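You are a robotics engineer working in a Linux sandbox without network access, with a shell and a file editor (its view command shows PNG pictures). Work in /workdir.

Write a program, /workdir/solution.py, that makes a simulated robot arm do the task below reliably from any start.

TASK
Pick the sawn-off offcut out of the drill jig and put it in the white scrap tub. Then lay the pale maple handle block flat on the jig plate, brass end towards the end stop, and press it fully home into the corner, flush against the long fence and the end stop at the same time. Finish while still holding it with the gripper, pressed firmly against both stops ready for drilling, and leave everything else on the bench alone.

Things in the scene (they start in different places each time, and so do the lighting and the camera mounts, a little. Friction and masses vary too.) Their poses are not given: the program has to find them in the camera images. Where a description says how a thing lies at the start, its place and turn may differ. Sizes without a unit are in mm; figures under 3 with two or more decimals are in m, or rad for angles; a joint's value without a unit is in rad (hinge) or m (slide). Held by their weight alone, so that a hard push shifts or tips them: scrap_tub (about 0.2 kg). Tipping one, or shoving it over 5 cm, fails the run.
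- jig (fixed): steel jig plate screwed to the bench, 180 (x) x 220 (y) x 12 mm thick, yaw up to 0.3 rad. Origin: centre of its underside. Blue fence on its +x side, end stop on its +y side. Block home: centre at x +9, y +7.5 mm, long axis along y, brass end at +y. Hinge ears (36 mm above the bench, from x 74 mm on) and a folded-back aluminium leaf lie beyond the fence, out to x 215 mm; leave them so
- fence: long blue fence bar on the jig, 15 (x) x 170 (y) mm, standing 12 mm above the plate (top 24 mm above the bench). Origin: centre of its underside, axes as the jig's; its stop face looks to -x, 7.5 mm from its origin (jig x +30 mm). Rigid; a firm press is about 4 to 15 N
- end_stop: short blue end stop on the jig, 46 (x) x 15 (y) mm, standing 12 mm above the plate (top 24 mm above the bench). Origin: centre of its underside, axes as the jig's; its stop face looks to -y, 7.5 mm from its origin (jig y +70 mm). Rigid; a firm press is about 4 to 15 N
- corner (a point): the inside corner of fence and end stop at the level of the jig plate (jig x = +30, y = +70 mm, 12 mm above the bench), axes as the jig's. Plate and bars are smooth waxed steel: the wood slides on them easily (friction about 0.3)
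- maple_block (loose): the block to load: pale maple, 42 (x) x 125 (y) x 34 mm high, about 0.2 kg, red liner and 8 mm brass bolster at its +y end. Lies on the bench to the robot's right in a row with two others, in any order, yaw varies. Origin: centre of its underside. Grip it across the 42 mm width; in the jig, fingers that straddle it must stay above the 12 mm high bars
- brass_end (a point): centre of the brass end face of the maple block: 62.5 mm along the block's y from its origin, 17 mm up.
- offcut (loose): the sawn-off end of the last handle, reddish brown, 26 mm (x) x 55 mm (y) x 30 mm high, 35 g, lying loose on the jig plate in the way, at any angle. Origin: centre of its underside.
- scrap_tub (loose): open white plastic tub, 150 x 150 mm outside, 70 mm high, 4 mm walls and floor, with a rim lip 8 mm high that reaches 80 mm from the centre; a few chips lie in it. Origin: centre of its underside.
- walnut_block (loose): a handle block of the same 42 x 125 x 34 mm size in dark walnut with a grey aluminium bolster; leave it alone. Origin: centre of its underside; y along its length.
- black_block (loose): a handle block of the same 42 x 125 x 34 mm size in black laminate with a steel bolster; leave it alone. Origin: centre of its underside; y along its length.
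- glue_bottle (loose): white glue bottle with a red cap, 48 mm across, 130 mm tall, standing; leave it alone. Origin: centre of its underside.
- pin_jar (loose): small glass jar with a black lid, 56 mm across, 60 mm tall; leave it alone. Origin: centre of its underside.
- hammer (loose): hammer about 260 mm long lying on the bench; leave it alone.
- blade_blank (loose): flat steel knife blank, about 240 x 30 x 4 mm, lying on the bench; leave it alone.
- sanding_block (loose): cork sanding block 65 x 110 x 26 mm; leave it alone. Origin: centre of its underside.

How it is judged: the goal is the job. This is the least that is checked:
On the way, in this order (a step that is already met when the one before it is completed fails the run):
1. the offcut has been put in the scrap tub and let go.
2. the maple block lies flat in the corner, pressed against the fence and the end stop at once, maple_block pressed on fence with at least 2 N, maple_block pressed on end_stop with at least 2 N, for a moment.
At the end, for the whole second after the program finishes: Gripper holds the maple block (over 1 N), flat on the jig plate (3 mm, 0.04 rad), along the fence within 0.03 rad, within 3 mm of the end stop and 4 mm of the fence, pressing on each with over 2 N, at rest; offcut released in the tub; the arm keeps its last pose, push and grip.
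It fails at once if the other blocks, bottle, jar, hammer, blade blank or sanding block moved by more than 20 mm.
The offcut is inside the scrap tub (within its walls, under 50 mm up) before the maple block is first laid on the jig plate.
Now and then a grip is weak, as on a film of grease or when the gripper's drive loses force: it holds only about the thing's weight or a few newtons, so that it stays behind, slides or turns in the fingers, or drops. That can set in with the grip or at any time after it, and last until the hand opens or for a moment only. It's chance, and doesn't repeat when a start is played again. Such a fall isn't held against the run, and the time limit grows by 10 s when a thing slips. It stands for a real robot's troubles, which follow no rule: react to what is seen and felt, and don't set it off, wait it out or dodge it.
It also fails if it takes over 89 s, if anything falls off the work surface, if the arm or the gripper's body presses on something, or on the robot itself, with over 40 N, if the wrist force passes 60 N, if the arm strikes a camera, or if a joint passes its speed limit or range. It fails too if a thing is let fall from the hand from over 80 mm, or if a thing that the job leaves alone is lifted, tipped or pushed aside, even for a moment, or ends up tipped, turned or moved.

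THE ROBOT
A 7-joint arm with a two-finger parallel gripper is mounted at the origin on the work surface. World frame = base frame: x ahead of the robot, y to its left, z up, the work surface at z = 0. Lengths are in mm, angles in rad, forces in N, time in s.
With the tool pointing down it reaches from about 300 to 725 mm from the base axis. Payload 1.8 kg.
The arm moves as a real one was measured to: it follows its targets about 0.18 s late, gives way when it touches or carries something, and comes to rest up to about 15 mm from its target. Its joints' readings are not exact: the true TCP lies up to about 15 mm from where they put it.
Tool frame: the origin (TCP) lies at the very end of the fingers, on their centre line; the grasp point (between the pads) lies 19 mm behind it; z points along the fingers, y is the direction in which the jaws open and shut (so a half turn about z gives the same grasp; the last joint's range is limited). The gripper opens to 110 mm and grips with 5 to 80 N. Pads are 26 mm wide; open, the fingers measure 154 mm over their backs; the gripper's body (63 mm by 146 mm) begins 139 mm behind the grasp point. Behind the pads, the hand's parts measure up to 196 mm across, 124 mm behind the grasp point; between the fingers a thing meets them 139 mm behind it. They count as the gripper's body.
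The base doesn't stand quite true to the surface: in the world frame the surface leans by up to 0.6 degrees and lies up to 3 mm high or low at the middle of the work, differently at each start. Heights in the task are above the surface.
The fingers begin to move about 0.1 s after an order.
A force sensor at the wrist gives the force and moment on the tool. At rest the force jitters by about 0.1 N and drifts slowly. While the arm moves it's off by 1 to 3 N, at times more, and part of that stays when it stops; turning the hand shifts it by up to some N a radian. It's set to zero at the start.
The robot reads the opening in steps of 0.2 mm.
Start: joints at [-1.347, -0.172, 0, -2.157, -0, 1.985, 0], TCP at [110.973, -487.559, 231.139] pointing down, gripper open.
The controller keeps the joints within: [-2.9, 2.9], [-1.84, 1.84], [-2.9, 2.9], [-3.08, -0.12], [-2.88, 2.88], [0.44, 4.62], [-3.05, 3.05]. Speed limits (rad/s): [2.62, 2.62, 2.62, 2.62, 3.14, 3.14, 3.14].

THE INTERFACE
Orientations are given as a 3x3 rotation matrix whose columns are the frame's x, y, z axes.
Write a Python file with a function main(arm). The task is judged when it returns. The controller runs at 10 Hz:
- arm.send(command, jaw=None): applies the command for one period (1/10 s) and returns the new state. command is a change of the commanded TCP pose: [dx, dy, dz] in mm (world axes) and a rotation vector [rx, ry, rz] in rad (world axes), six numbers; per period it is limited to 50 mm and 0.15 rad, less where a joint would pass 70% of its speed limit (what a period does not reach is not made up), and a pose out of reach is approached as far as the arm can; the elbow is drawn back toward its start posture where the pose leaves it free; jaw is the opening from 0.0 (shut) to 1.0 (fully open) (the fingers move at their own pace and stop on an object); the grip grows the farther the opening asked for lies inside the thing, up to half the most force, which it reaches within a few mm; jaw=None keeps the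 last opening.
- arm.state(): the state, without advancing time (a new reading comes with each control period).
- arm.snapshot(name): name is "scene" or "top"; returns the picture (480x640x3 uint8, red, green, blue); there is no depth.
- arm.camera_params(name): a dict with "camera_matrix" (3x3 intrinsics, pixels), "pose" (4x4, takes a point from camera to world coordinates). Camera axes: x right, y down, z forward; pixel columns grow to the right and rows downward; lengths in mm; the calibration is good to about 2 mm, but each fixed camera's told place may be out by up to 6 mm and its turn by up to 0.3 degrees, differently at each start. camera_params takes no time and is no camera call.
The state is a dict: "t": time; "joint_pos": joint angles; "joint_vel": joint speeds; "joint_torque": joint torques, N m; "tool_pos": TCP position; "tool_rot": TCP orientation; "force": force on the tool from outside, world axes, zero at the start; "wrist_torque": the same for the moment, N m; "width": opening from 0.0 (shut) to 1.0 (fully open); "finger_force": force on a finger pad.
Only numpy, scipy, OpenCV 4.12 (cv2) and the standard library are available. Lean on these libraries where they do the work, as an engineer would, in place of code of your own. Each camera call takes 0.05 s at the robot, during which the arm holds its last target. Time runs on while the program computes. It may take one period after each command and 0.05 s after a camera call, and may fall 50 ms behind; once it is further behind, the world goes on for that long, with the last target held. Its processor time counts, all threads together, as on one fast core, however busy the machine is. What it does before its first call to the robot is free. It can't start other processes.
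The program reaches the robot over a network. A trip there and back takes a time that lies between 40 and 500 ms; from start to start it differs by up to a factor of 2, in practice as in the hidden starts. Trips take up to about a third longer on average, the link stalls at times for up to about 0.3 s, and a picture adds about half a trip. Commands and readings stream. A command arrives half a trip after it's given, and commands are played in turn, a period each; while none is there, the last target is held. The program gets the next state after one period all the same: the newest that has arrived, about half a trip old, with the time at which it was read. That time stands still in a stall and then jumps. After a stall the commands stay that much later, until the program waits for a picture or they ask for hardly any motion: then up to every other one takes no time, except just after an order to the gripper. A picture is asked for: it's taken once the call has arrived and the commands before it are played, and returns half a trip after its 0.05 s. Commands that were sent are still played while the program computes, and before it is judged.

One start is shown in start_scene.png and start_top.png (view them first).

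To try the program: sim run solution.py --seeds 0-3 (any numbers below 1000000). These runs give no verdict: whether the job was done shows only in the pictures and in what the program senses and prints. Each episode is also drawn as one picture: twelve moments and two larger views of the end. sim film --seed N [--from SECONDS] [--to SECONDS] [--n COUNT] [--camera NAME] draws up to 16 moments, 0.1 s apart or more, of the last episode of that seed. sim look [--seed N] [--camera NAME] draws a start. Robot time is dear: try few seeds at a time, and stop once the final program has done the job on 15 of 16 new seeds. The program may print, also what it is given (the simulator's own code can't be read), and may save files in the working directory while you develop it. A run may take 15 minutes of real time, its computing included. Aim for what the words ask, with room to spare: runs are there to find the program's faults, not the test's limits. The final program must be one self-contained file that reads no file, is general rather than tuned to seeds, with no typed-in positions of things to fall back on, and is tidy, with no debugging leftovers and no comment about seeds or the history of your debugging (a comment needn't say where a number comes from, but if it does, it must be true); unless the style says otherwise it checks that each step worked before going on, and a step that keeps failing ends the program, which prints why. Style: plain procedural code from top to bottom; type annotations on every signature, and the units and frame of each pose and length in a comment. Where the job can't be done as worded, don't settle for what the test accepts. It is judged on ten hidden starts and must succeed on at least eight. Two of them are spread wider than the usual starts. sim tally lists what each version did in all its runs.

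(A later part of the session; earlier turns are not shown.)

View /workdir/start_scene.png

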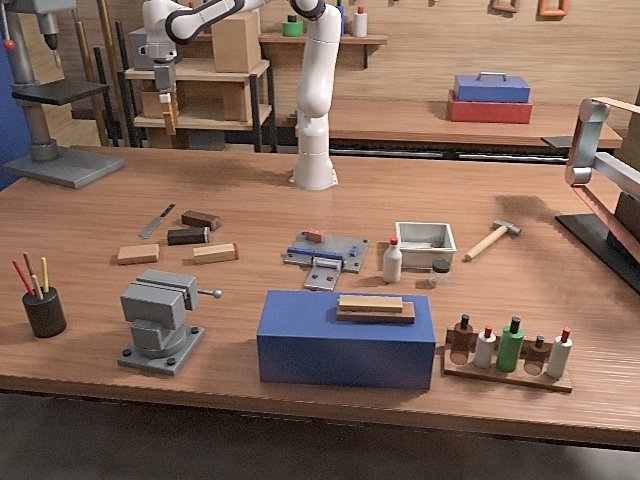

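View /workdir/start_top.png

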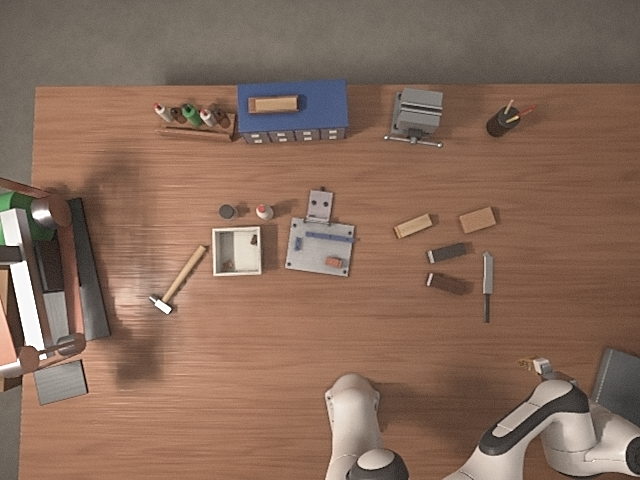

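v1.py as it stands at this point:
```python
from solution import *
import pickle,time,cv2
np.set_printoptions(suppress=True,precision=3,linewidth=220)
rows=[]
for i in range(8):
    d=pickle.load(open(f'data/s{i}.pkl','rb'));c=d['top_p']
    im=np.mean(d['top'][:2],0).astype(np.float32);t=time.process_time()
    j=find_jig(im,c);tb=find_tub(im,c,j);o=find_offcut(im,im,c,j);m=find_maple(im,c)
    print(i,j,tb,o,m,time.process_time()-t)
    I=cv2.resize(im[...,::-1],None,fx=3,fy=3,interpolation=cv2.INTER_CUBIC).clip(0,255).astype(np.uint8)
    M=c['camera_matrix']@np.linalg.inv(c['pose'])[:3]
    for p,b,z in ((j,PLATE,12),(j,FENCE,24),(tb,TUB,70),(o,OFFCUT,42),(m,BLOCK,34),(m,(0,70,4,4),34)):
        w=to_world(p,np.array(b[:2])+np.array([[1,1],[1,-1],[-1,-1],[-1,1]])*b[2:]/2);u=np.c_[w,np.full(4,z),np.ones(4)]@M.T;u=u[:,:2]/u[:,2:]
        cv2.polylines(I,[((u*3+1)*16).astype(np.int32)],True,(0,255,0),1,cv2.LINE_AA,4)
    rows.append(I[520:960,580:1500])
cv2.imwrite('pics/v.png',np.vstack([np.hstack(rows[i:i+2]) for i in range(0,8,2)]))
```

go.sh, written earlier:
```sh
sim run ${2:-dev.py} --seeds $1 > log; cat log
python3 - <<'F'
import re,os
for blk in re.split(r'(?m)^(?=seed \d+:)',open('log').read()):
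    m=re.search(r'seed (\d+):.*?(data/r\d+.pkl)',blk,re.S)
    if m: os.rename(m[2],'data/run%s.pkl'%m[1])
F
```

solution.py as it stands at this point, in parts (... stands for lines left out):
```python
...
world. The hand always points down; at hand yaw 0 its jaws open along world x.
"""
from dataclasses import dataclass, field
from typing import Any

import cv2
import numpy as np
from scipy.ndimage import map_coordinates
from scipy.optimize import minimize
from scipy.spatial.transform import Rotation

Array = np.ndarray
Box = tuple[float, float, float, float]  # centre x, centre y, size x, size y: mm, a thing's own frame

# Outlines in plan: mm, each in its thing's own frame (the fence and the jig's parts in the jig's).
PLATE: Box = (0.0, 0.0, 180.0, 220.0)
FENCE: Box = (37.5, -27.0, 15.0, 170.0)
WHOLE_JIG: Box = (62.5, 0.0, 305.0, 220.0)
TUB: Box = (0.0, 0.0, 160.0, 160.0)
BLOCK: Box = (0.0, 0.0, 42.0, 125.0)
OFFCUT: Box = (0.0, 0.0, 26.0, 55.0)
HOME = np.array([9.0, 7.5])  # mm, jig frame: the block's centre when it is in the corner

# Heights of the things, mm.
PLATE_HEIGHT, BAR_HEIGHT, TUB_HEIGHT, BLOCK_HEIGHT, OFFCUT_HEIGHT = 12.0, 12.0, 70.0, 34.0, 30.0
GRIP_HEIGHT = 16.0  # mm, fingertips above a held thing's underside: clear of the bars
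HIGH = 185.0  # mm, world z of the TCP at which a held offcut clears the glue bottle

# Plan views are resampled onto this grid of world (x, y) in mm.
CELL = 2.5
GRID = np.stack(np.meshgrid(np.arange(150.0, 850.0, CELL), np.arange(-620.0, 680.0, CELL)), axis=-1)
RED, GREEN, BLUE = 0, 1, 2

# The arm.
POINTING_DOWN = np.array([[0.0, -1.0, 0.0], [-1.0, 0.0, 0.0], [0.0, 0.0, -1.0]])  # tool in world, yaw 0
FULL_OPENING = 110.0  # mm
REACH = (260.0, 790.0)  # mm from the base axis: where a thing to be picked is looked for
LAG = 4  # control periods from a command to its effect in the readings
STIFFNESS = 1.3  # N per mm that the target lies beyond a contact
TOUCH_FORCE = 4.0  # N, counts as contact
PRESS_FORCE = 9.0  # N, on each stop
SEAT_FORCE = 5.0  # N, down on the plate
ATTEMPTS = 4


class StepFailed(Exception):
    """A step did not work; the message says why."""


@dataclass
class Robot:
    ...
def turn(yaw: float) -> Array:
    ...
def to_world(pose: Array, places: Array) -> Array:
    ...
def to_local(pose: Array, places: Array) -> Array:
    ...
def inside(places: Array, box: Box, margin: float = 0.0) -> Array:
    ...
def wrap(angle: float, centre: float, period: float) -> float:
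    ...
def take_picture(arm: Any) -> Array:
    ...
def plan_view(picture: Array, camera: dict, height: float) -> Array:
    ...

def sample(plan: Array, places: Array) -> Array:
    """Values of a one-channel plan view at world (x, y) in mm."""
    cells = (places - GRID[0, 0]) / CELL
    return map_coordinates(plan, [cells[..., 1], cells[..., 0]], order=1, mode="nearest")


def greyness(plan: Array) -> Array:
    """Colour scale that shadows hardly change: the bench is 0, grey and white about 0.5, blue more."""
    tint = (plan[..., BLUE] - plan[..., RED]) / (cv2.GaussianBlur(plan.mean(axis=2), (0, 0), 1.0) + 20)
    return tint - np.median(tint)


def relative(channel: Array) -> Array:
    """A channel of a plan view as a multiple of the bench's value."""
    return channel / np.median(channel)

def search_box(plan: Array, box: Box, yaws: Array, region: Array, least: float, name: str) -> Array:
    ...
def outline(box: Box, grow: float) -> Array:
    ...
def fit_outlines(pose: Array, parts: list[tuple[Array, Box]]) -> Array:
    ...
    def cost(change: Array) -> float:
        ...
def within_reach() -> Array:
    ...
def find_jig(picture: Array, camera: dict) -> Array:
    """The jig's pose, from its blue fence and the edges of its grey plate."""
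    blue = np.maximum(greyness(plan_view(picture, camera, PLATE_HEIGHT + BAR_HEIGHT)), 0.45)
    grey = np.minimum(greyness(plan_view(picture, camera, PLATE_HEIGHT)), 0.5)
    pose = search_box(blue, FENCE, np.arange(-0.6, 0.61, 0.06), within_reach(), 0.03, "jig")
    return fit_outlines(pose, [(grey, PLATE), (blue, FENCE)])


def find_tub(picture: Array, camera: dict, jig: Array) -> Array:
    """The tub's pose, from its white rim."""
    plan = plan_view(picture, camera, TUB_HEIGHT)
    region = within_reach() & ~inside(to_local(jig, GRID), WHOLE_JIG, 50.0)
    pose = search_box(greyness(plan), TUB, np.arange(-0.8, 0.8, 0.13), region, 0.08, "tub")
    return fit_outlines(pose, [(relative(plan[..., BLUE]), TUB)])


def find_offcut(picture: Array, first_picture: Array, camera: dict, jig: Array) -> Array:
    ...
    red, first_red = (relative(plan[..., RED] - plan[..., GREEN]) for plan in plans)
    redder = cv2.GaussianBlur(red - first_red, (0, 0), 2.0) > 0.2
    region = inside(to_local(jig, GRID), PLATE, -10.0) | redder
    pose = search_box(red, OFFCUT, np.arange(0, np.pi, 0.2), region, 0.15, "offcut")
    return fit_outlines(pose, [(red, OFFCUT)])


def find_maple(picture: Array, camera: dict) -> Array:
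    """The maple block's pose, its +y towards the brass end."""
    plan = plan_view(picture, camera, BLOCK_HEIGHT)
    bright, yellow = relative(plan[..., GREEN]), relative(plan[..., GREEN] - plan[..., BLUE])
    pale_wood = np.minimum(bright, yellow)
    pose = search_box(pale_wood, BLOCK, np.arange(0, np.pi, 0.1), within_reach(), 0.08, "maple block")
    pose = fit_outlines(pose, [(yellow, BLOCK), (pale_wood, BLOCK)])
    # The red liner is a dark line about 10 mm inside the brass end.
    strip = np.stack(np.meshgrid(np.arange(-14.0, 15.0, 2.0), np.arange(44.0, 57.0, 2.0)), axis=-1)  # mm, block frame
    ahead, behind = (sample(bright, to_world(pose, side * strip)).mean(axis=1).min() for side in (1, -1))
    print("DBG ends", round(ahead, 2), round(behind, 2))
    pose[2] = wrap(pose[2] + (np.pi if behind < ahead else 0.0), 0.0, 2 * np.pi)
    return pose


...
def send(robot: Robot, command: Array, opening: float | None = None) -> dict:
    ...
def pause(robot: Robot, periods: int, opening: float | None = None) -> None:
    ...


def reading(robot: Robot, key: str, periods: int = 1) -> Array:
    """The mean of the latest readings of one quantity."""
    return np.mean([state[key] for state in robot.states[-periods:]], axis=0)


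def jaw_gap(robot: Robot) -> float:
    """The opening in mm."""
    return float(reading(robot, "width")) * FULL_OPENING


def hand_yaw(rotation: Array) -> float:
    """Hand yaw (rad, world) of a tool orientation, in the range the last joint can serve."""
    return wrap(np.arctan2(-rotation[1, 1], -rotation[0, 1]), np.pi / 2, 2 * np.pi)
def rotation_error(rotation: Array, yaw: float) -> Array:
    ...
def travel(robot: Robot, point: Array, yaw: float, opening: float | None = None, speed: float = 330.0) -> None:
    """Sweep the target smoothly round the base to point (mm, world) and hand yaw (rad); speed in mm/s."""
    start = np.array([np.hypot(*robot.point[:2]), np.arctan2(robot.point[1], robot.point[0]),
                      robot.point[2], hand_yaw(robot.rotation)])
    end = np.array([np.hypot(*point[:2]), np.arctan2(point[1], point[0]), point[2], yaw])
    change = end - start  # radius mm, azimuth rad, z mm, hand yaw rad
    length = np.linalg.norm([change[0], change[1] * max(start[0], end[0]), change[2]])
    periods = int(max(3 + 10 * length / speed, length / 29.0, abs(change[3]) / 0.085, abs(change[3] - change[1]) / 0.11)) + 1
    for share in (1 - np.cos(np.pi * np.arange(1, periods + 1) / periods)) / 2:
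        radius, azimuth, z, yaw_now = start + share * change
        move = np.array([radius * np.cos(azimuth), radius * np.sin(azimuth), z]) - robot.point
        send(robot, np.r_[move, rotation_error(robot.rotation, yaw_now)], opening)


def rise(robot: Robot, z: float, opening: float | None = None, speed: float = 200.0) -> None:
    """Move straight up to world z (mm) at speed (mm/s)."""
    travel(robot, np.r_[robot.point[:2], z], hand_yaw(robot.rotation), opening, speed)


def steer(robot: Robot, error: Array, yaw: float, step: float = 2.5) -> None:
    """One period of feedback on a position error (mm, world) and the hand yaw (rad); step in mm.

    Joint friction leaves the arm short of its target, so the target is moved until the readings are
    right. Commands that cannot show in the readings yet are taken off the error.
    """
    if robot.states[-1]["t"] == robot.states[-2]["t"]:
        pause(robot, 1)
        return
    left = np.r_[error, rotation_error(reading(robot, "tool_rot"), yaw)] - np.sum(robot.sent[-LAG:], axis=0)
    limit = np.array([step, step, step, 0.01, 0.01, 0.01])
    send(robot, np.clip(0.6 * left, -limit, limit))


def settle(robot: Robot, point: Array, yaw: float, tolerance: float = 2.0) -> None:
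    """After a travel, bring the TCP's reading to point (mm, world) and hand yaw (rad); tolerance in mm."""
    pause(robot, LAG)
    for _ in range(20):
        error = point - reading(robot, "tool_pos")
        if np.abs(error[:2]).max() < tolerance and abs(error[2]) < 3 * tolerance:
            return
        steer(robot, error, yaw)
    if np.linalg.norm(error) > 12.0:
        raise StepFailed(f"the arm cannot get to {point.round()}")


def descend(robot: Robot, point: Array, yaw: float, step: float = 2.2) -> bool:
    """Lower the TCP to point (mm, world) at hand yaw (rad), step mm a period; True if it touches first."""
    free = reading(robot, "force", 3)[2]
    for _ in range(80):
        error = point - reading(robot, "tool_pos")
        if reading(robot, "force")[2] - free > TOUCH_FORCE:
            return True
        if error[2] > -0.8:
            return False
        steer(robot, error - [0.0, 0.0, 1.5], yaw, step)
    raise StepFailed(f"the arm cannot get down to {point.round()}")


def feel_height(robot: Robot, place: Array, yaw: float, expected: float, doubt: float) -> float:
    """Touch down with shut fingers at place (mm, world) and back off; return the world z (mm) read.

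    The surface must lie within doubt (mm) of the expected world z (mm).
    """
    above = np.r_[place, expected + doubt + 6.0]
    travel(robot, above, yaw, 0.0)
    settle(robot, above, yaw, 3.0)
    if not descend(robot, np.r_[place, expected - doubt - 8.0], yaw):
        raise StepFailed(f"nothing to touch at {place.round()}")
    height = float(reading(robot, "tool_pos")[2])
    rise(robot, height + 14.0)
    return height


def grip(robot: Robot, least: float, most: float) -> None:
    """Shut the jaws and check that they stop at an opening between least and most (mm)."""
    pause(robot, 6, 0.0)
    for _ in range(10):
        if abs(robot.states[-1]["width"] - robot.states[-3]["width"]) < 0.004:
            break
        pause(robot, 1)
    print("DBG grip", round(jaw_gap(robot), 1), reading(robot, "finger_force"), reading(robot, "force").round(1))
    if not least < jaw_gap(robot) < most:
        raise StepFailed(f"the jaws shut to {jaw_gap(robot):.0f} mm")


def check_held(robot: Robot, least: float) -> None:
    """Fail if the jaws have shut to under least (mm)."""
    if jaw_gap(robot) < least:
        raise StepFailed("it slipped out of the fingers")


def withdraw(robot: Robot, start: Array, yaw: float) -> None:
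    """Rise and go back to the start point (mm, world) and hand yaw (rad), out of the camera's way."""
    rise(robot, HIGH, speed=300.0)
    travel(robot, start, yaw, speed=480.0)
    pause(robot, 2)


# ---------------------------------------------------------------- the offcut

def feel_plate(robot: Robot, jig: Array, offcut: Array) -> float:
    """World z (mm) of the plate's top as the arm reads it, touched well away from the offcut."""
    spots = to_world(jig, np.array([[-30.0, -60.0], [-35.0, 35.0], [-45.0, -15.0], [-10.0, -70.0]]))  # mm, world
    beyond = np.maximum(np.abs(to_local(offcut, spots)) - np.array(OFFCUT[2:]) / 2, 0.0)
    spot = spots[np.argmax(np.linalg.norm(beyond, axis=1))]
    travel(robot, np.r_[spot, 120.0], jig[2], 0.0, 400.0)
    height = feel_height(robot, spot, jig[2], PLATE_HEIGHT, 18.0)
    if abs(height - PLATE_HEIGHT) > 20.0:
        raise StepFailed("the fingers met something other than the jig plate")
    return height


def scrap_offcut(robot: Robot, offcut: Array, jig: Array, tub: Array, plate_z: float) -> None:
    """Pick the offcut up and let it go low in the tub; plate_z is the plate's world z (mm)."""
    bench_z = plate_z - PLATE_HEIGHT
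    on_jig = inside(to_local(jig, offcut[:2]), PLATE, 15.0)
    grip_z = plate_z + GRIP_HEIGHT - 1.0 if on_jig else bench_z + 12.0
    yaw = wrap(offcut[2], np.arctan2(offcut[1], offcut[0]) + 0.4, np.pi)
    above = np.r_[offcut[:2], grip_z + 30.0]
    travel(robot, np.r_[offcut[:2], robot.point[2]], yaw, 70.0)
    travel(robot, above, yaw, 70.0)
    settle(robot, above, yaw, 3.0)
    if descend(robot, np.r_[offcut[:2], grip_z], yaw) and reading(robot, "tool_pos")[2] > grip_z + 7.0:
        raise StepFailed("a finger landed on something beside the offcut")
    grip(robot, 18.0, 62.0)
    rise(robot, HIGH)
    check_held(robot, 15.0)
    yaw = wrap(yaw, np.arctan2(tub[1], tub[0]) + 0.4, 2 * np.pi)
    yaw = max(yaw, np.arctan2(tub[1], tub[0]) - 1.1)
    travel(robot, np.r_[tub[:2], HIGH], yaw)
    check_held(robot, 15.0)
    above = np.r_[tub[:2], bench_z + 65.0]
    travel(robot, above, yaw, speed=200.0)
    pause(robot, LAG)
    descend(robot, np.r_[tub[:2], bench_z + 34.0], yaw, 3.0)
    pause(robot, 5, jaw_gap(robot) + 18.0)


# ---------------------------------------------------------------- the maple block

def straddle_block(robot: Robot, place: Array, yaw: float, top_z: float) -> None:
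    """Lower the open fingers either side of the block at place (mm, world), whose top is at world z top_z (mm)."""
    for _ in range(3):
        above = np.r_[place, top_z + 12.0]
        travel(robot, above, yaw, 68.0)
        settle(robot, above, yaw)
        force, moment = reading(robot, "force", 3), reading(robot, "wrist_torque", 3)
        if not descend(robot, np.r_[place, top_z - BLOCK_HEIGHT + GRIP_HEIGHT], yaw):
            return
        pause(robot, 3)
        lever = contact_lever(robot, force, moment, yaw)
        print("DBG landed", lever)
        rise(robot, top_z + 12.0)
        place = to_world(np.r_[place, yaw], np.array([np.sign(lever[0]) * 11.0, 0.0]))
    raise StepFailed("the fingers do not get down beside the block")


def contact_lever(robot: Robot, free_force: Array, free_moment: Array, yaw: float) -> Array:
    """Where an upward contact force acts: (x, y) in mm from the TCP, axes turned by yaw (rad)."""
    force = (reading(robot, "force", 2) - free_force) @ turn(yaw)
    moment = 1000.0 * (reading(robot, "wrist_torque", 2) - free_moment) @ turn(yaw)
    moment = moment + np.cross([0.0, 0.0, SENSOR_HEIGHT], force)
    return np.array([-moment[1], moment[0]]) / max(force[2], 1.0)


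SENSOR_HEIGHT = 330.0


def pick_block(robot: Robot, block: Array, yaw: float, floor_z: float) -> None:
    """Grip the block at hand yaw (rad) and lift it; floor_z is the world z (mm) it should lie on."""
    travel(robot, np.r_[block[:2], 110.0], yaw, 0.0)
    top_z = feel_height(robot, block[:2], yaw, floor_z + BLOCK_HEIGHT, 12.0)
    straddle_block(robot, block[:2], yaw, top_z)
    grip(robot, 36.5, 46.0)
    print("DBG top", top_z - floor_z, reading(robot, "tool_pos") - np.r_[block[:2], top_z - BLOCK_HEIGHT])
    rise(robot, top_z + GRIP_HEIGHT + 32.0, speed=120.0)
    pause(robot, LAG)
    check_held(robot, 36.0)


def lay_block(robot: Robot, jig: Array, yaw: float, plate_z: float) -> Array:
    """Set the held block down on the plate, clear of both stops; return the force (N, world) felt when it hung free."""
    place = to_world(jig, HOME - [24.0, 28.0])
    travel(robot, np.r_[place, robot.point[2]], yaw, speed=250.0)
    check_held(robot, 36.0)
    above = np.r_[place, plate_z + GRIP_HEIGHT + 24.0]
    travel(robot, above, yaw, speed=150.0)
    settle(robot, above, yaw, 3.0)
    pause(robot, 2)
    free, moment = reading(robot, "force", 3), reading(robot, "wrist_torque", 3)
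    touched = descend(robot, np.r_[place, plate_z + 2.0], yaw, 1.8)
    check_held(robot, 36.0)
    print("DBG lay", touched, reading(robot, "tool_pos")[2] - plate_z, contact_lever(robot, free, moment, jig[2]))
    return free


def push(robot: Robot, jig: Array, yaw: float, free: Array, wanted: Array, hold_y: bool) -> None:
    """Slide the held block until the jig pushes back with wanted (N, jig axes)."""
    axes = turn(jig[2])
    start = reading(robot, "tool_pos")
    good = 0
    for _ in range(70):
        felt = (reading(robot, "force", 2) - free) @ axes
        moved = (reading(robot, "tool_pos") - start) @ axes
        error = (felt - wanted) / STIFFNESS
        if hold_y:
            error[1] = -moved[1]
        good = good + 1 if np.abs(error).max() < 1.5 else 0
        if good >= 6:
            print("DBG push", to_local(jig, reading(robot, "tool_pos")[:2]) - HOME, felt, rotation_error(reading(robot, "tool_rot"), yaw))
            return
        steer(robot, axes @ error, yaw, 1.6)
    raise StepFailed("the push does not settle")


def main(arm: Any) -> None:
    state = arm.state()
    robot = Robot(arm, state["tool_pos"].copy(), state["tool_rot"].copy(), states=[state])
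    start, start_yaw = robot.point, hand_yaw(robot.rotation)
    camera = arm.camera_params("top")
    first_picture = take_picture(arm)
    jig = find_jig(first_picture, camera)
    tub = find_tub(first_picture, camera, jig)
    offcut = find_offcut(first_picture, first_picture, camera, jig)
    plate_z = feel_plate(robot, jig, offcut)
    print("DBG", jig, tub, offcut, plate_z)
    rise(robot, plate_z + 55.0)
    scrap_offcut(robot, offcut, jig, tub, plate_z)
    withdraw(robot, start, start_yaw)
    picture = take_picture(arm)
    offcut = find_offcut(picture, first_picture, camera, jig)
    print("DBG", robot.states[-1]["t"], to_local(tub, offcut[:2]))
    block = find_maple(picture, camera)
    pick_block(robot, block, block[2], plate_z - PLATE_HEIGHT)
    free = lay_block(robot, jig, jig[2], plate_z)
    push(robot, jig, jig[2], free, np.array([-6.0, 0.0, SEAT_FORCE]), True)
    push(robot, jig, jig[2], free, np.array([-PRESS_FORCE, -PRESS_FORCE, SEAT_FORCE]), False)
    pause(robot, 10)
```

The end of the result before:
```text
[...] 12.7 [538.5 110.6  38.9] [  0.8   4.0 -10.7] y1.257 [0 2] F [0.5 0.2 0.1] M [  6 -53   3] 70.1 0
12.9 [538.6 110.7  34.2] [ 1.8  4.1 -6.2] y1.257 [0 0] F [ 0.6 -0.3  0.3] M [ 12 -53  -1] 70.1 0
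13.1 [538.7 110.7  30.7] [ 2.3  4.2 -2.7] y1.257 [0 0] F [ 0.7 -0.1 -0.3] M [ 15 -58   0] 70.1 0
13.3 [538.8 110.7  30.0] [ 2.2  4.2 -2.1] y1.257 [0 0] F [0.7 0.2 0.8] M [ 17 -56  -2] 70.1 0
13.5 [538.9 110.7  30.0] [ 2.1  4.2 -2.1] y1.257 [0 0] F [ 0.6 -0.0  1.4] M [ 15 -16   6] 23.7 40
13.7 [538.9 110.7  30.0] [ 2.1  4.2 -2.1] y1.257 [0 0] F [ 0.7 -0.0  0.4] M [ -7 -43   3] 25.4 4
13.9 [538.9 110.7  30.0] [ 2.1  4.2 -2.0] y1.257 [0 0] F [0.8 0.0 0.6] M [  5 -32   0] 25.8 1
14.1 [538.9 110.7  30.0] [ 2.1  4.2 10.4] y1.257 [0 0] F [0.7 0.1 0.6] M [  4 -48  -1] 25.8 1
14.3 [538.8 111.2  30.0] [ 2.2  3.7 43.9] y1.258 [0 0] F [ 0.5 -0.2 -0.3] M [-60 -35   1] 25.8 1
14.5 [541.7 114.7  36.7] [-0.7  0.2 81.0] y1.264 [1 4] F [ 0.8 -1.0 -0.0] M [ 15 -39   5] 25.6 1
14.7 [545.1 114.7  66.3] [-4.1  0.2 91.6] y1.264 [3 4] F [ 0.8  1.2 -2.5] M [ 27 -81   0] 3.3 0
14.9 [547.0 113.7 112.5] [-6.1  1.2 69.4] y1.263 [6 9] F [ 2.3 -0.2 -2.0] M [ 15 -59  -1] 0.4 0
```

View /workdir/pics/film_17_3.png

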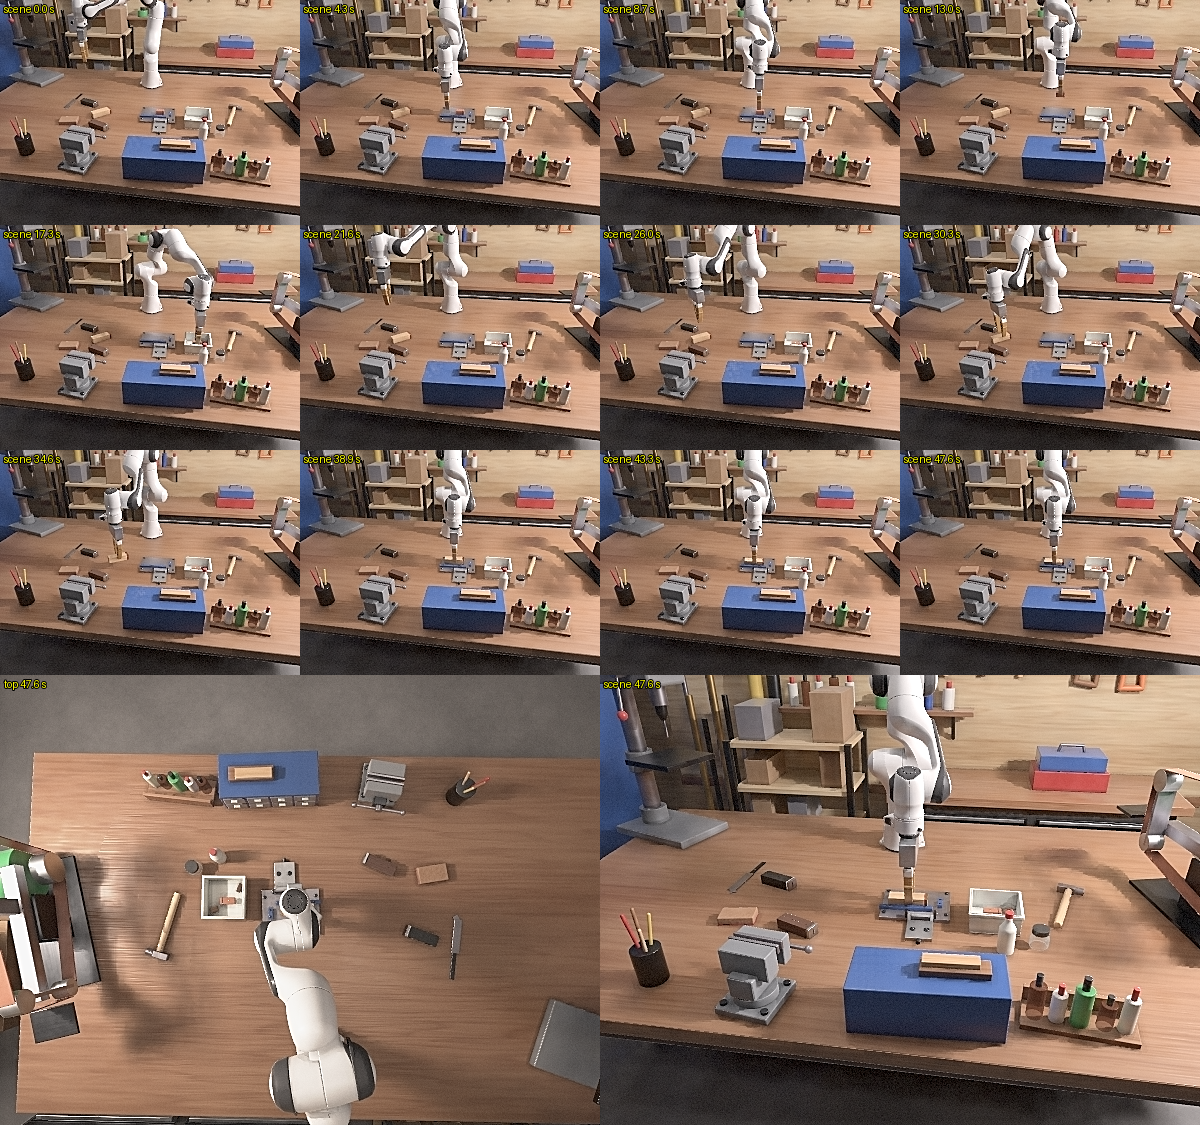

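```bash
cd /workdir; python3 - <<'E'
s=open('solution.py').read()
head=s[:s.index("def descend(")]
head=head.replace("""GRIP_HEIGHT = 16.0  # mm, fingertips above a held thing's underside: clear of the bars
HIGH = 185.0  # mm, world z of the TCP at which a held offcut clears the glue bottle
""","""GRIP_HEIGHT = 17.5  # mm, fingertips above the held block's underside: clear of the bars
CARRY_HEIGHT = 75.0  # mm, the carried block's underside above the bench
HIGH = 185.0  # mm, world z of the TCP at which a held offcut clears the glue bottle
""")
head=head.replace("""HOME = np.array([9.0, 7.5])  # mm, jig frame: the block's centre when it is in the corner
""","""HINGE: Box = (92.0, 15.0, 36.0, 100.0)
HOME = np.array([9.0, 7.5])  # mm, jig frame: the block's centre when it is in the corner
STAND_OFF = np.array([24.0, 26.0])  # mm, jig axes: how far short of home the block is set down
""")
head=head.replace("""STIFFNESS = 1.3  # N per mm that the target lies beyond a contact
TOUCH_FORCE = 4.0  # N, counts as contact
PRESS_FORCE = 9.0  # N, on each stop
SEAT_FORCE = 5.0  # N, down on the plate
ATTEMPTS = 4
""","""STIFFNESS = np.array([0.7, 0.7, 1.5])  # N per mm that the target lies beyond a contact: level, level, down
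YAW_STIFFNESS = 25000.0  # N mm per rad
SENSOR_HEIGHT = 330.0  # mm above the TCP: the point that the wrist's moments are taken about
TOUCH_FORCE = 4.0  # N, counts as contact
FIRM_GRIP = 20.0  # N on a pad; a sound grip gives 40
PRESS_FORCE = 9.0  # N, on each stop
SEAT_FORCE = 5.0  # N, down on the plate
ATTEMPTS = 4
""")
head=head.replace('''def greyness(plan: Array) -> Array:
    """Colour scale that shadows hardly change: the bench is 0, grey and white about 0.5, blue more."""
    tint = (plan[..., BLUE] - plan[..., RED]) / (cv2.GaussianBlur(plan.mean(axis=2), (0, 0), 1.0) + 20)
    return tint - np.median(tint)
''','''def greyness(plan: Array) -> Array:
    """Colour scale that shadows hardly change: the bench is 0, grey and white about 1, blue more."""
    tint = (plan[..., BLUE] - plan[..., RED]) / (cv2.GaussianBlur(plan.mean(axis=2), (0, 0), 1.0) + 20)
    return 1.0 - relative(tint)
''').replace("BAR_HEIGHT)), 0.45)","BAR_HEIGHT)), 0.85)").replace("PLATE_HEIGHT)), 0.5)","PLATE_HEIGHT)), 1.0)").replace("within_reach(), 0.03,","within_reach(), 0.1,").replace("region, 0.08, \"tub\"","region, 0.15, \"tub\"")
head=head.replace('''def find_maple(''','''def plan_offcut_grasp(picture: Array, camera: dict, jig: Array, offcut: Array) -> tuple[Array, float]:
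    """A grasp pose and opening (mm) that keep the fingers off the tub, bottle, jar and hinge.

    Across the offcut's width is preferred, but one that has been dropped may lie too close to something.
    """
    in_jig = to_local(jig, GRID)
    obstacle = greyness(plan_view(picture, camera, TUB_HEIGHT / 2)) > 0.6
    obstacle = (obstacle & ~inside(in_jig, WHOLE_JIG, 10.0)) | inside(in_jig, HINGE)
    room = distance_transform_edt(~obstacle) * CELL  # mm
    grasps, clearances = [], []
    for quarter, opening in ((0.0, 68.0), (np.pi / 2, 90.0)):
        pose = offcut + [0.0, 0.0, quarter]
        fingers = np.vstack([outline((side * (opening / 2 + 10), 0.0, 20.0, 26.0), 0.0) for side in (-1, 1)])
        for shift in (0.0, -10.0, 10.0):  # mm along the pads' width
            grasp = np.r_[to_world(pose, np.array([0.0, shift])), pose[2]]
            grasps.append((grasp, opening))
            clearances.append(min(sample(room, to_world(grasp, fingers)).min(), 14.0))
    return grasps[int(np.argmax(clearances))]


def find_maple(''').replace("import map_coordinates","import distance_transform_edt, map_coordinates")
head=head.replace("""def steer(robot: Robot, error: Array, yaw: float, step: float = 2.5)""","""def steer(robot: Robot, error: Array, yaw: float, steps: Array)""").replace("and the hand yaw (rad); step in mm.\n","and the hand yaw (rad).\n").replace("""    right. Commands that cannot show in the readings yet are taken off the error.
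""","""    right, by at most steps (mm, world). Commands that cannot show in the readings yet are taken off the error.
""").replace("limit = np.array([step, step, step, 0.01, 0.01, 0.01])","limit = np.r_[steps, 0.01, 0.01, 0.01]").replace("        steer(robot, error, yaw)\n","        steer(robot, error, yaw, np.full(3, 4.0))\n")
tail='''def descend(robot: Robot, point: Array, yaw: float, step: float = 2.2) -> bool:
    """Lower the TCP to point (mm, world) at hand yaw (rad), step mm a period; True if it touches first."""
    free = reading(robot, "force", 3)[2]
    for _ in range(90):
        error = point - reading(robot, "tool_pos")
        if reading(robot, "force")[2] - free > TOUCH_FORCE:
            return True
        if error[2] > -1.5:
            return False
        steer(robot, error - [0.0, 0.0, 2.0], yaw, np.array([2.5, 2.5, np.clip(-0.13 * error[2], 0.6, step)]))
    raise StepFailed(f"the arm cannot get down to {point.round()}")


def wrench(robot: Robot, periods: int) -> Array:
    """Mean wrist force (N) and moment (N mm) over the latest periods, as two rows in world axes."""
    return np.array([reading(robot, "force", periods), 1000.0 * reading(robot, "wrist_torque", periods)])


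def contact_wrench(robot: Robot, free: Array, yaw: float) -> Array:
    """Force (N) and moment about the TCP (N mm) beyond the free wrench, in axes turned by yaw (rad)."""
    force, moment = (wrench(robot, 2) - free) @ turn(yaw)
    return np.array([force, moment + np.cross([0.0, 0.0, SENSOR_HEIGHT], force)])


def feel_height(robot: Robot, place: Array, yaw: float, lowest: float, highest: float) -> float:
    """Touch down with shut fingers at place (mm, world) and back off; return the world z (mm) read.

    The surface must lie between the world heights lowest and highest (mm).
    """
    above = np.r_[place, highest + 6.0]
    travel(robot, above, yaw, 0.0)
    settle(robot, above, yaw, 4.0)
    if not descend(robot, np.r_[place, lowest - 5.0], yaw):
        raise StepFailed(f"there is nothing to touch at {place.round()}")
    height = float(reading(robot, "tool_pos")[2])
    rise(robot, height + 14.0)
    return height


def grip(robot: Robot, least: float, most: float) -> None:
    """Shut the jaws firmly on a thing between least and most (mm) wide; a weak grip is taken again."""
    for _ in range(ATTEMPTS):
        pause(robot, 6, 0.0)
        for _ in range(10):
            if robot.states[-1]["t"] > robot.states[-3]["t"] and jaw_gap(robot, 3) - jaw_gap(robot) < 0.3:
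                break
            pause(robot, 1)
        print("DBG grip", round(jaw_gap(robot), 1), reading(robot, "finger_force").round(), reading(robot, "force").round(1))
        if not least < jaw_gap(robot) < most:
            raise StepFailed(f"the jaws shut to {jaw_gap(robot):.0f} mm")
        if reading(robot, "finger_force") > FIRM_GRIP:
            return
        print("The grip is weak; taking it again.")
        pause(robot, 6, jaw_gap(robot) + 20.0)
    raise StepFailed("the grip stays weak")


def check_held(robot: Robot) -> None:
    """Fail if the jaws have shut on nothing."""
    if jaw_gap(robot) < 6.0:
        raise StepFailed("it slipped out of the fingers")


def let_go(robot: Robot) -> None:
    """Take any push off the arm, then open the jaws clear of what they hold."""
    pause(robot, 1)
    excess = robot.point - reading(robot, "tool_pos")  # mm, world
    if np.linalg.norm(excess) > 8.0:
        for _ in range(3):
            send(robot, np.r_[-excess, rotation_error(robot.rotation, hand_yaw(reading(robot, "tool_rot")))] / 3)
        pause(robot, 2)
    pause(robot, 5, min(jaw_gap(robot) + 22.0, FULL_OPENING))


def step_back_and_look(robot: Robot) -> Array:
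    """Rise, go back to the start pose, out of the top camera's way, and take a picture."""
    start = robot.states[0]
    rise(robot, HIGH, speed=300.0)
    travel(robot, start["tool_pos"], hand_yaw(start["tool_rot"]))
    return take_picture(robot.arm)


# ---------------------------------------------------------------- the offcut

def feel_plate(robot: Robot, jig: Array, offcut: Array) -> float:
    """World z (mm) of the plate's top as the arm reads it, touched well away from the offcut."""
    spots = to_world(jig, np.array([[-30.0, -60.0], [-35.0, 35.0], [-45.0, -15.0], [-10.0, -70.0]]))  # mm, world
    beyond = np.maximum(np.abs(to_local(offcut, spots)) - np.array(OFFCUT[2:]) / 2, 0.0)
    spot = spots[np.argmax(np.linalg.norm(beyond, axis=1))]
    travel(robot, np.r_[spot, 120.0], jig[2], 0.0)
    height = feel_height(robot, spot, jig[2], PLATE_HEIGHT - 22.0, PLATE_HEIGHT + 18.0)
    if height > PLATE_HEIGHT + 20.0:
        raise StepFailed("the fingers met something other than the jig plate")
    rise(robot, height + 55.0)
    return height


def pick_offcut(robot: Robot, grasp: Array, opening: float, jig: Array, plate_z: float) -> None:
    """Grip the offcut at the grasp pose from opening (mm) and lift it; plate_z is the plate's world z (mm)."""
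    on_plate = inside(to_local(jig, grasp[:2]), PLATE)
    grip_z = plate_z + BAR_HEIGHT + 3.0 if on_plate else plate_z
    yaw = wrap(grasp[2], azimuth_of(grasp) + 0.4, np.pi)
    above = np.r_[grasp[:2], plate_z + (45.0 if on_plate else TUB_HEIGHT + 5.0)]
    travel(robot, np.r_[grasp[:2], robot.point[2]], yaw, opening)
    travel(robot, above, yaw)
    settle(robot, above, yaw, 3.0)
    descend(robot, np.r_[grasp[:2], grip_z], yaw, 3.0)
    if reading(robot, "tool_pos")[2] > plate_z + 25.0:
        raise StepFailed("a finger landed on something")
    grip(robot, 18.0, 62.0)
    rise(robot, HIGH)
    pause(robot, 2)
    check_held(robot)


def lower_into_tub(robot: Robot, tub: Array, bench_z: float) -> None:
    """Carry the held offcut to just above the tub's floor; bench_z is the bench's world z (mm)."""
    yaw = max(hand_yaw(robot.rotation), azimuth_of(tub) - 1.1)  # rad, within the last joint's range
    travel(robot, np.r_[tub[:2], HIGH], yaw)
    check_held(robot)
    travel(robot, np.r_[tub[:2], bench_z + 65.0], yaw, speed=200.0)
    pause(robot, LAG)
    descend(robot, np.r_[tub[:2], bench_z + 34.0], yaw, 3.0)


def scrap_offcut(robot: Robot, first_picture: Array, camera: dict, jig: Array, offcut: Array, plate_z: float) -> Array:
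    """Move the offcut to the tub until it is seen to lie there; return the picture that shows it."""
    picture = first_picture
    tub = find_tub(picture, camera, jig)
    for _ in range(ATTEMPTS):
        try:
            pick_offcut(robot, *plan_offcut_grasp(picture, camera, jig, offcut), jig, plate_z)
            lower_into_tub(robot, tub, plate_z - PLATE_HEIGHT)
        except StepFailed as failure:
            print(f"Moving the offcut: {failure}.")
        let_go(robot)
        picture = step_back_and_look(robot)
        tub = find_tub(picture, camera, jig)
        offcut = find_offcut(picture, first_picture, camera, jig)
        print("DBG", robot.states[-1]["t"], to_local(tub, offcut[:2]))
        if inside(to_local(tub, offcut[:2]), TUB, -14.0):
            return picture
    raise StepFailed(f"the offcut is not in the tub after {ATTEMPTS} attempts")


# ---------------------------------------------------------------- the maple block

def straddle_block(robot: Robot, place: Array, yaw: float, top_z: float) -> None:
    """Lower the open fingers beside the block at place (mm, world), whose top is at world z top_z (mm).

    The opening is kept narrow, so that a misplaced finger lands on this block before the other can
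    reach a neighbour; the moment then tells which way to shift.
    """
    grip_z = top_z - BLOCK_HEIGHT + GRIP_HEIGHT
    for _ in range(3):
        above = np.r_[place, top_z + 12.0]
        travel(robot, above, yaw, 68.0)
        settle(robot, above, yaw)
        free = wrench(robot, 3)
        descend(robot, np.r_[place, grip_z], yaw)
        if reading(robot, "tool_pos")[2] < grip_z + 4.0:
            return
        pause(robot, 3)
        side = -np.sign(contact_wrench(robot, free, yaw)[1, 1])
        print("DBG landed", contact_wrench(robot, free, yaw))
        rise(robot, top_z + 14.0)
        place = to_world(np.r_[place, yaw], np.array([side * 11.0, 0.0]))
    raise StepFailed("the fingers do not get down beside the block")


def pick_block(robot: Robot, block: Array, yaw: float, bench_z: float, highest: float) -> float:
    """Grip the block at hand yaw (rad) and lift it; return the fingertips' height (mm) above its underside.

    bench_z is the bench's world z; the block's underside lies at most highest above the bench (both mm).
    """
    travel(robot, np.r_[block[:2], 120.0], yaw, 0.0)
    level_top = bench_z + BLOCK_HEIGHT
    top_z = feel_height(robot, block[:2], yaw, level_top - 12.0, level_top + highest + 12.0)
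    straddle_block(robot, block[:2], yaw, top_z)
    grip(robot, 36.5, 46.0)
    height = float(reading(robot, "tool_pos")[2]) - (top_z - BLOCK_HEIGHT)
    print("DBG top", round(top_z - bench_z, 1), round(height, 1), block)
    rise(robot, bench_z + CARRY_HEIGHT + GRIP_HEIGHT, speed=120.0)
    pause(robot, LAG)
    check_held(robot)
    return height


def lay_block(robot: Robot, jig: Array, yaw: float, rest_z: float) -> Array:
    """Set the held block down short of both stops; return the wrist's wrench with the block hanging free.

    yaw is the hand's (rad); rest_z is the TCP's world z (mm) when the block lies flat on the plate.
    """
    place = to_world(jig, HOME - STAND_OFF)
    above = np.r_[place, robot.point[2]]
    travel(robot, above, yaw, speed=250.0)
    pause(robot, LAG + 3)
    check_held(robot)
    free = wrench(robot, 3)
    if not descend(robot, np.r_[place, rest_z + 4.0], yaw, 4.5):
        descend(robot, np.r_[place, rest_z - 5.0], yaw)
    check_held(robot)
    print("DBG lay", reading(robot, "tool_pos")[2] - rest_z, free.ravel())
    return free


def check_lying_flat(robot: Robot, rest_z: float, tolerance: float) -> None:
    """Fail unless the block is firmly held with the TCP within tolerance of world z rest_z (both mm)."""
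    if reading(robot, "finger_force") < FIRM_GRIP or jaw_gap(robot) < 36.0:
        raise StepFailed("the grip has given way")
    if abs(reading(robot, "tool_pos")[2] - rest_z) > tolerance:
        raise StepFailed("the block has slid or turned in the fingers")


def press_home(robot: Robot, jig: Array, yaw: float, rest_z: float, free: Array) -> None:
    """Slide the block to the fence, then along it to the end stop, and leave it pressed on both.

    yaw is the hand's (rad), rest_z the TCP's world z (mm) with the block flat, free the wrench off the jig.
    """
    axes = turn(jig[2])
    start = reading(robot, "tool_pos")
    at_fence, at_stop, steady = False, False, 0
    for _ in range(150):
        check_lying_flat(robot, rest_z, 3.0)
        force, moment = contact_wrench(robot, free, jig[2])  # jig axes
        moved = (reading(robot, "tool_pos") - start) @ axes  # mm, jig axes
        if np.any(moved[:2] > STAND_OFF + 24.0):
            raise StepFailed("the hand slides on without meeting the stops")
        at_fence = at_fence or -force[0] > 0.55 * PRESS_FORCE
        at_stop = at_stop or (at_fence and -force[1] > 0.65 * PRESS_FORCE)
        # The press on the fence is eased while the block slides along it, to keep the friction low.
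        wanted = np.array([-PRESS_FORCE * (0.55 if at_fence and not at_stop else 1.0), -PRESS_FORCE, SEAT_FORCE])
        error = (force - wanted) / STIFFNESS  # mm, jig axes
        if at_fence:
            # Yielding to the moment brings the block flush along the fence.
            yaw = hand_yaw(reading(robot, "tool_rot")) + moment[2] / YAW_STIFFNESS
        else:
            error[1] = -moved[1]
        still = np.abs(reading(robot, "tool_pos", 5) - reading(robot, "tool_pos")).max() < 0.3
        home = at_stop and still and np.abs(force - wanted).max() < 2.0 and abs(moment[2]) < 200.0
        steady = steady + 1 if home else 0
        if steady >= 12:
            if abs(wrap(yaw - jig[2], 0.0, np.pi)) > 0.08:
                raise StepFailed("the block is askew to the fence")
            print("DBG home", to_local(jig, reading(robot, "tool_pos")[:2]) - HOME, reading(robot, "tool_pos")[2] - rest_z, force, moment.round(), rotation_error(reading(robot, "tool_rot"), jig[2]))
            return
        if steady > 5:
            pause(robot, 1)
        else:
            steer(robot, axes @ error, yaw, np.full(3, 2.2))
    raise StepFailed("the press does not settle")


def regrip_on_plate(robot: Robot, jig: Array, yaw: float, plate_z: float) -> float:
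    """Let the block settle flat on the plate and grip it afresh; return the TCP's world z (mm).

    yaw is the hand's (rad) and plate_z the plate's world z (mm).
    """
    check_held(robot)
    let_go(robot)
    here = to_local(jig, reading(robot, "tool_pos")[:2])  # mm, jig frame
    place = to_world(jig, np.array([here[0], min(here[1], HOME[1] - 8.0)]))
    above = np.r_[place, max(reading(robot, "tool_pos")[2], plate_z + GRIP_HEIGHT + 8.0)]
    travel(robot, above, yaw)
    settle(robot, above, yaw)
    if descend(robot, np.r_[place, plate_z + GRIP_HEIGHT], yaw):
        raise StepFailed("a finger landed on something")
    grip(robot, 36.5, 46.0)
    return float(reading(robot, "tool_pos")[2])


def seat_block(robot: Robot, jig: Array, yaw: float, plate_z: float, height: float) -> None:
    """Lay the held block in the jig and press it home, gripping it afresh if it shifts in the fingers.

    yaw is the hand's (rad), plate_z the plate's world z, height the fingertips' above the block's underside (mm).
    """
    rest_z = plate_z + height
    free = lay_block(robot, jig, yaw, rest_z)
    for attempt in range(3):
        if attempt > 0:
            rest_z = regrip_on_plate(robot, jig, yaw, plate_z)
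        try:
            check_lying_flat(robot, rest_z, 1.8)
            if rest_z < plate_z + BAR_HEIGHT + 2.0:
                raise StepFailed("the fingers would meet the fence")
            press_home(robot, jig, yaw, rest_z, free)
            return
        except StepFailed as failure:
            print(f"Pressing the block home: {failure}.")
    raise StepFailed("the block does not go home")


def load_block(robot: Robot, picture: Array, camera: dict, jig: Array, plate_z: float) -> None:
    """Fetch the maple block and press it home, looking for it again whenever it is lost."""
    for attempt in range(ATTEMPTS):
        if attempt > 0:
            picture = step_back_and_look(robot)
        block = find_maple(picture, camera)
        # Half a turn of the hand (rad) where the last joint could not follow the block round otherwise.
        flip = 0.0 if max(azimuth_of(block) - 1.2, -1.4) < block[2] else np.pi
        yaw = wrap(block[2] + flip, np.pi / 2, 2 * np.pi)
        highest = 0.0 if attempt == 0 else BLOCK_HEIGHT  # mm: once dropped, it may lie on something
        try:
            height = pick_block(robot, block, yaw, plate_z - PLATE_HEIGHT, highest)
            seat_block(robot, jig, jig[2] + flip, plate_z, height)
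            return
        except StepFailed as failure:
            print(f"Loading the block: {failure}.")
        let_go(robot)
    raise StepFailed(f"the block is not home after {ATTEMPTS} attempts")


def main(arm: Any) -> None:
    """Do the job, or print why it had to be given up."""
    state = arm.state()
    robot = Robot(arm, state["tool_pos"].copy(), state["tool_rot"].copy(), states=[state])
    camera = arm.camera_params("top")
    try:
        picture = take_picture(arm)
        jig = find_jig(picture, camera)
        offcut = find_offcut(picture, picture, camera, jig)
        plate_z = feel_plate(robot, jig, offcut)
        print("DBG", jig, to_local(jig, offcut[:2]), plate_z)
        picture = scrap_offcut(robot, picture, camera, jig, offcut, plate_z)
        load_block(robot, picture, camera, jig, plate_z)
    except StepFailed as failure:
        print(f"Giving up: {failure}.")
        return
    print("The offcut is in the tub and the maple block is pressed home.")
'''
head=head.replace('''def jaw_gap(robot: Robot) -> float:
    """The opening in mm."""
    return float(reading(robot, "width")) * FULL_OPENING''','''def jaw_gap(robot: Robot, periods: int = 1) -> float:
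    """The opening in mm, averaged over the latest periods."""
    return float(reading(robot, "width", periods)) * FULL_OPENING''')
head=head.replace('''def wrap(''','''def azimuth_of(place: Array) -> float:
    """Bearing (rad) of a world (x, y, ...) in mm, seen from the base axis."""
    return float(np.arctan2(place[1], place[0]))


def wrap(''')
head=head.replace("""np.arctan2(robot.point[1], robot.point[0]),
                      robot.point[2], hand_yaw""","""azimuth_of(robot.point), robot.point[2], hand_yaw""").replace("np.arctan2(point[1], point[0])","azimuth_of(point)")
open('solution.py','w').write(head+tail)
d=open('dev.py').read()
d=d.replace("    f='data","""    t=w.log[-1][2]['t']; F=np.array([w.send(np.zeros(6))['force'] for i in range(12)]); s=w.log[-1][2]
    print('END t',t,'F',F.min(0).round(1),F.max(0).round(1),'pad',round(s['finger_force']),'drift',s['tool_pos']-w.log[-13][2]['tool_pos'])
    f='data""")
open('dev.py','w').write(d)
E
python3 v1.py | tr '\n' ' ' | sed 's/DBG jig/\n/g' | cut -c1-120; bash go.sh 0-3
```

```text

 0.371 DBG tub 0.418 DBG offcut 0.526 DBG maple block 0.351 DBG ends 1.31 0.95 0 [530.964 -55.699  -0.293] [526.029 313.
 0.325 DBG tub 0.453 DBG offcut 0.565 DBG maple block 0.558 DBG ends 1.06 1.64 1 [483.143 184.032   0.271] [333.803 386.
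 0.315 DBG tub 0.449 DBG offcut 0.637 DBG maple block 0.46 DBG ends 0.98 1.37 2 [623.996   5.461  -0.251] [362.015 290.7
 0.407 DBG tub 0.418 DBG offcut 0.627 DBG maple block 0.576 DBG ends 0.92 1.46 3 [475.938 109.344   0.049] [527.962 360.
 0.371 DBG tub 0.342 DBG offcut 0.455 DBG maple block 0.376 DBG ends 1.22 0.96 4 [601.173 134.112  -0.257] [377.809 434.
 0.378 DBG tub 0.419 DBG offcut 0.723 DBG maple block 0.486 DBG ends 1.08 1.48 5 [552.347 195.742  -0.133] [386.28  450.
 0.18 DBG tub 0.346 DBG offcut 0.506 DBG maple block 0.287 DBG ends 0.98 1.33 6 [676.932 -48.166  -0.072] [452.054 327.9
 0.427 DBG tub 0.36 DBG offcut 0.719 DBG maple block 0.544 DBG ends 1.04 1.45 7 [542.698  53.504  -0.164] [493.799 384.2
seed 0: ran (51.68 s, 1.06 s of it while the program computed)
  peaks (forces smoothed over 0.04 s; joint_speed as a share of its limit): {'wrist_N': 12.04, 'joint_speed': 0.37}
  printed:
    DBG jig 0.371
    DBG offcut 0.526
    DBG [530.964 -55.699  -0.293] [-35.51  -35.761] 16.04145685085446
    DBG tub 0.418
    DBG grip 23.9 40.0 [ 0.7 -0.5  0.5]
    DBG tub 0.355
    DBG offcut 0.557
    DBG 22.15 [-1.335 -4.831]
    DBG maple block 0.347
    DBG ends 1.3 0.96
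    DBG grip 39.6 40.0 [0.3 0.4 2.3]
    DBG top 33.4 17.5 [ 611.133 -376.986   -0.515]
    DBG lay 0.039699797603773845 [   0.544   -0.463   -2.173  -91.28  -184.779    0.273]
    DBG home [7.517 3.828] 0.7945413559759587 [-7.444 -8.095  6.442] [ 38. -28.  67.] [ 0.003 -0.012  0.005]
    The offcut is in the tub and the maple block is pressed home.
    END t 48.625 F [-9.1 -6.   4.3] [-8.9 -5.7  4.6] pad 40 drift [ 0.011 -0.009  0.008]
    data/r1799214810194910.pkl
seed 1: ran (55.18 s, 1.03 s of it while the program computed)
  peaks (forces smoothed over 0.04 s; joint_speed as a share of its limit): {'wrist_N': 15.9, 'joint_speed': 0.44}
  printed:
    DBG jig 0.325
    DBG offcut 0.565
    DBG [483.143 184.032   0.271] [-48.109 -44.113] 14.465001021117626
    DBG tub 0.453
    DBG grip 23.7 40.0 [-0.1  1.5  1. ]
    DBG tub 0.402
    DBG offcut 0.546
    DBG 24.325 [-6.597  2.46 ]
    DBG maple block 0.556
    DBG ends 1.06 1.64
    DBG grip 39.6 40.0 [-0.1 -0.   0.5]
    DBG top 34.0 16.6 [ 603.975 -292.989    0.   ]
    DBG lay -0.024441592214099472 [   0.412    0.078   -1.983   50.906 -149.002    8.656]
    DBG home [9.071 8.296] 0.35286073769076154 [-9.325 -8.25   6.082] [ 24. 195.  -5.] [0.002 0.005 0.022]
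    The offcut is in the tub and the maple block is pressed home.
    END t 52.1167 F [ -6.4 -10.5   4.1] [ -6.3 -10.3   4.3] pad 40 drift [ 0.001  0.006 -0.002]
    data/r1799214814287810.pkl
seed 2: ran (54.72 s, 1.04 s of it while the program computed)
  peaks (forces smoothed over 0.04 s; joint_speed as a share of its limit): {'wrist_N': 12.29, 'joint_speed': 0.37}
  printed:
    DBG jig 0.315
    DBG offcut 0.637
    DBG [623.996   5.461  -0.251] [-43.364  14.228] 12.961327774007335
    DBG tub 0.449
    DBG grip 23.7 40.0 [-0.8  0.   3.2]
    DBG tub 0.38
    DBG offcut 0.698
    DBG 24.2417 [ 3.226 -5.468]
    DBG maple block 0.454
    DBG ends 0.94 1.36
    DBG grip 39.6 40.0 [-0.3 -0.2  1. ]
    DBG top 32.9 13.7 [ 553.567 -213.439    0.285]
    DBG lay 0.7440384779168951 [ -0.112  -0.085  -1.972 -62.706 -88.833   1.988]
    Pressing the block home: the fingers would meet the fence.
    DBG grip 39.6 40.0 [-0.2 -0.1  0.5]
    DBG home [5.128 1.364] 0.6779921936801543 [-7.733 -8.354  6.292] [-11.  46.  43.] [ 0.001 -0.007  0.008]
    The offcut is in the tub and the maple block is pressed home.
    END t 51.7 F [-9.8 -6.3  4.3] [-9.6 -6.1  4.4] pad 40 drift [ 0.005 -0.021  0.003]
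    data/r1799214815188161.pkl
seed 3: ran (50.09 s, 1.05 s of it while the program computed)
  peaks (forces smoothed over 0.04 s; joint_speed as a share of its limit): {'wrist_N': 11.29, 'joint_speed': 0.34}
  printed:
    DBG jig 0.407
    DBG offcut 0.627
    DBG [475.938 109.344   0.049] [-4.737 13.383] 10.547662749275293
    DBG tub 0.418
    DBG grip 23.7 40.0 [-0.2 -0.1  0.7]
    DBG tub 0.346
    DBG offcut 0.802
    DBG 22.6583 [-12.629 -10.779]
    DBG maple block 0.577
    DBG ends 0.91 1.46
    DBG grip 39.6 40.0 [-0.5  0.2  1. ]
    DBG top 34.1 17.2 [ 512.467 -259.715    0.71 ]
    DBG lay 0.5337136484700942 [   0.265   -0.256   -2.283    2.529 -181.386    1.842]
    DBG home [8.289 6.159] 1.5910284793063703 [-7.792 -7.876  4.967] [162.  -4. -43.] [ 0.007 -0.006  0.002]
    The offcut is in the tub and the maple block is pressed home.
    END t 47.175 F [-7.3 -8.6  2.6] [-7.1 -8.4  2.8] pad 40 drift [0.007 0.002 0.003]
    data/r1799214810250962.pkl
seed 0 drawn, picture: /workdir/pics/film_21_0.png
seed 1 drawn, picture: /workdir/pics/film_21_1.png
seed 2 drawn, picture: /workdir/pics/film_21_2.png
seed 3 drawn, picture: /workdir/pics/film_21_3.png
4 run
```

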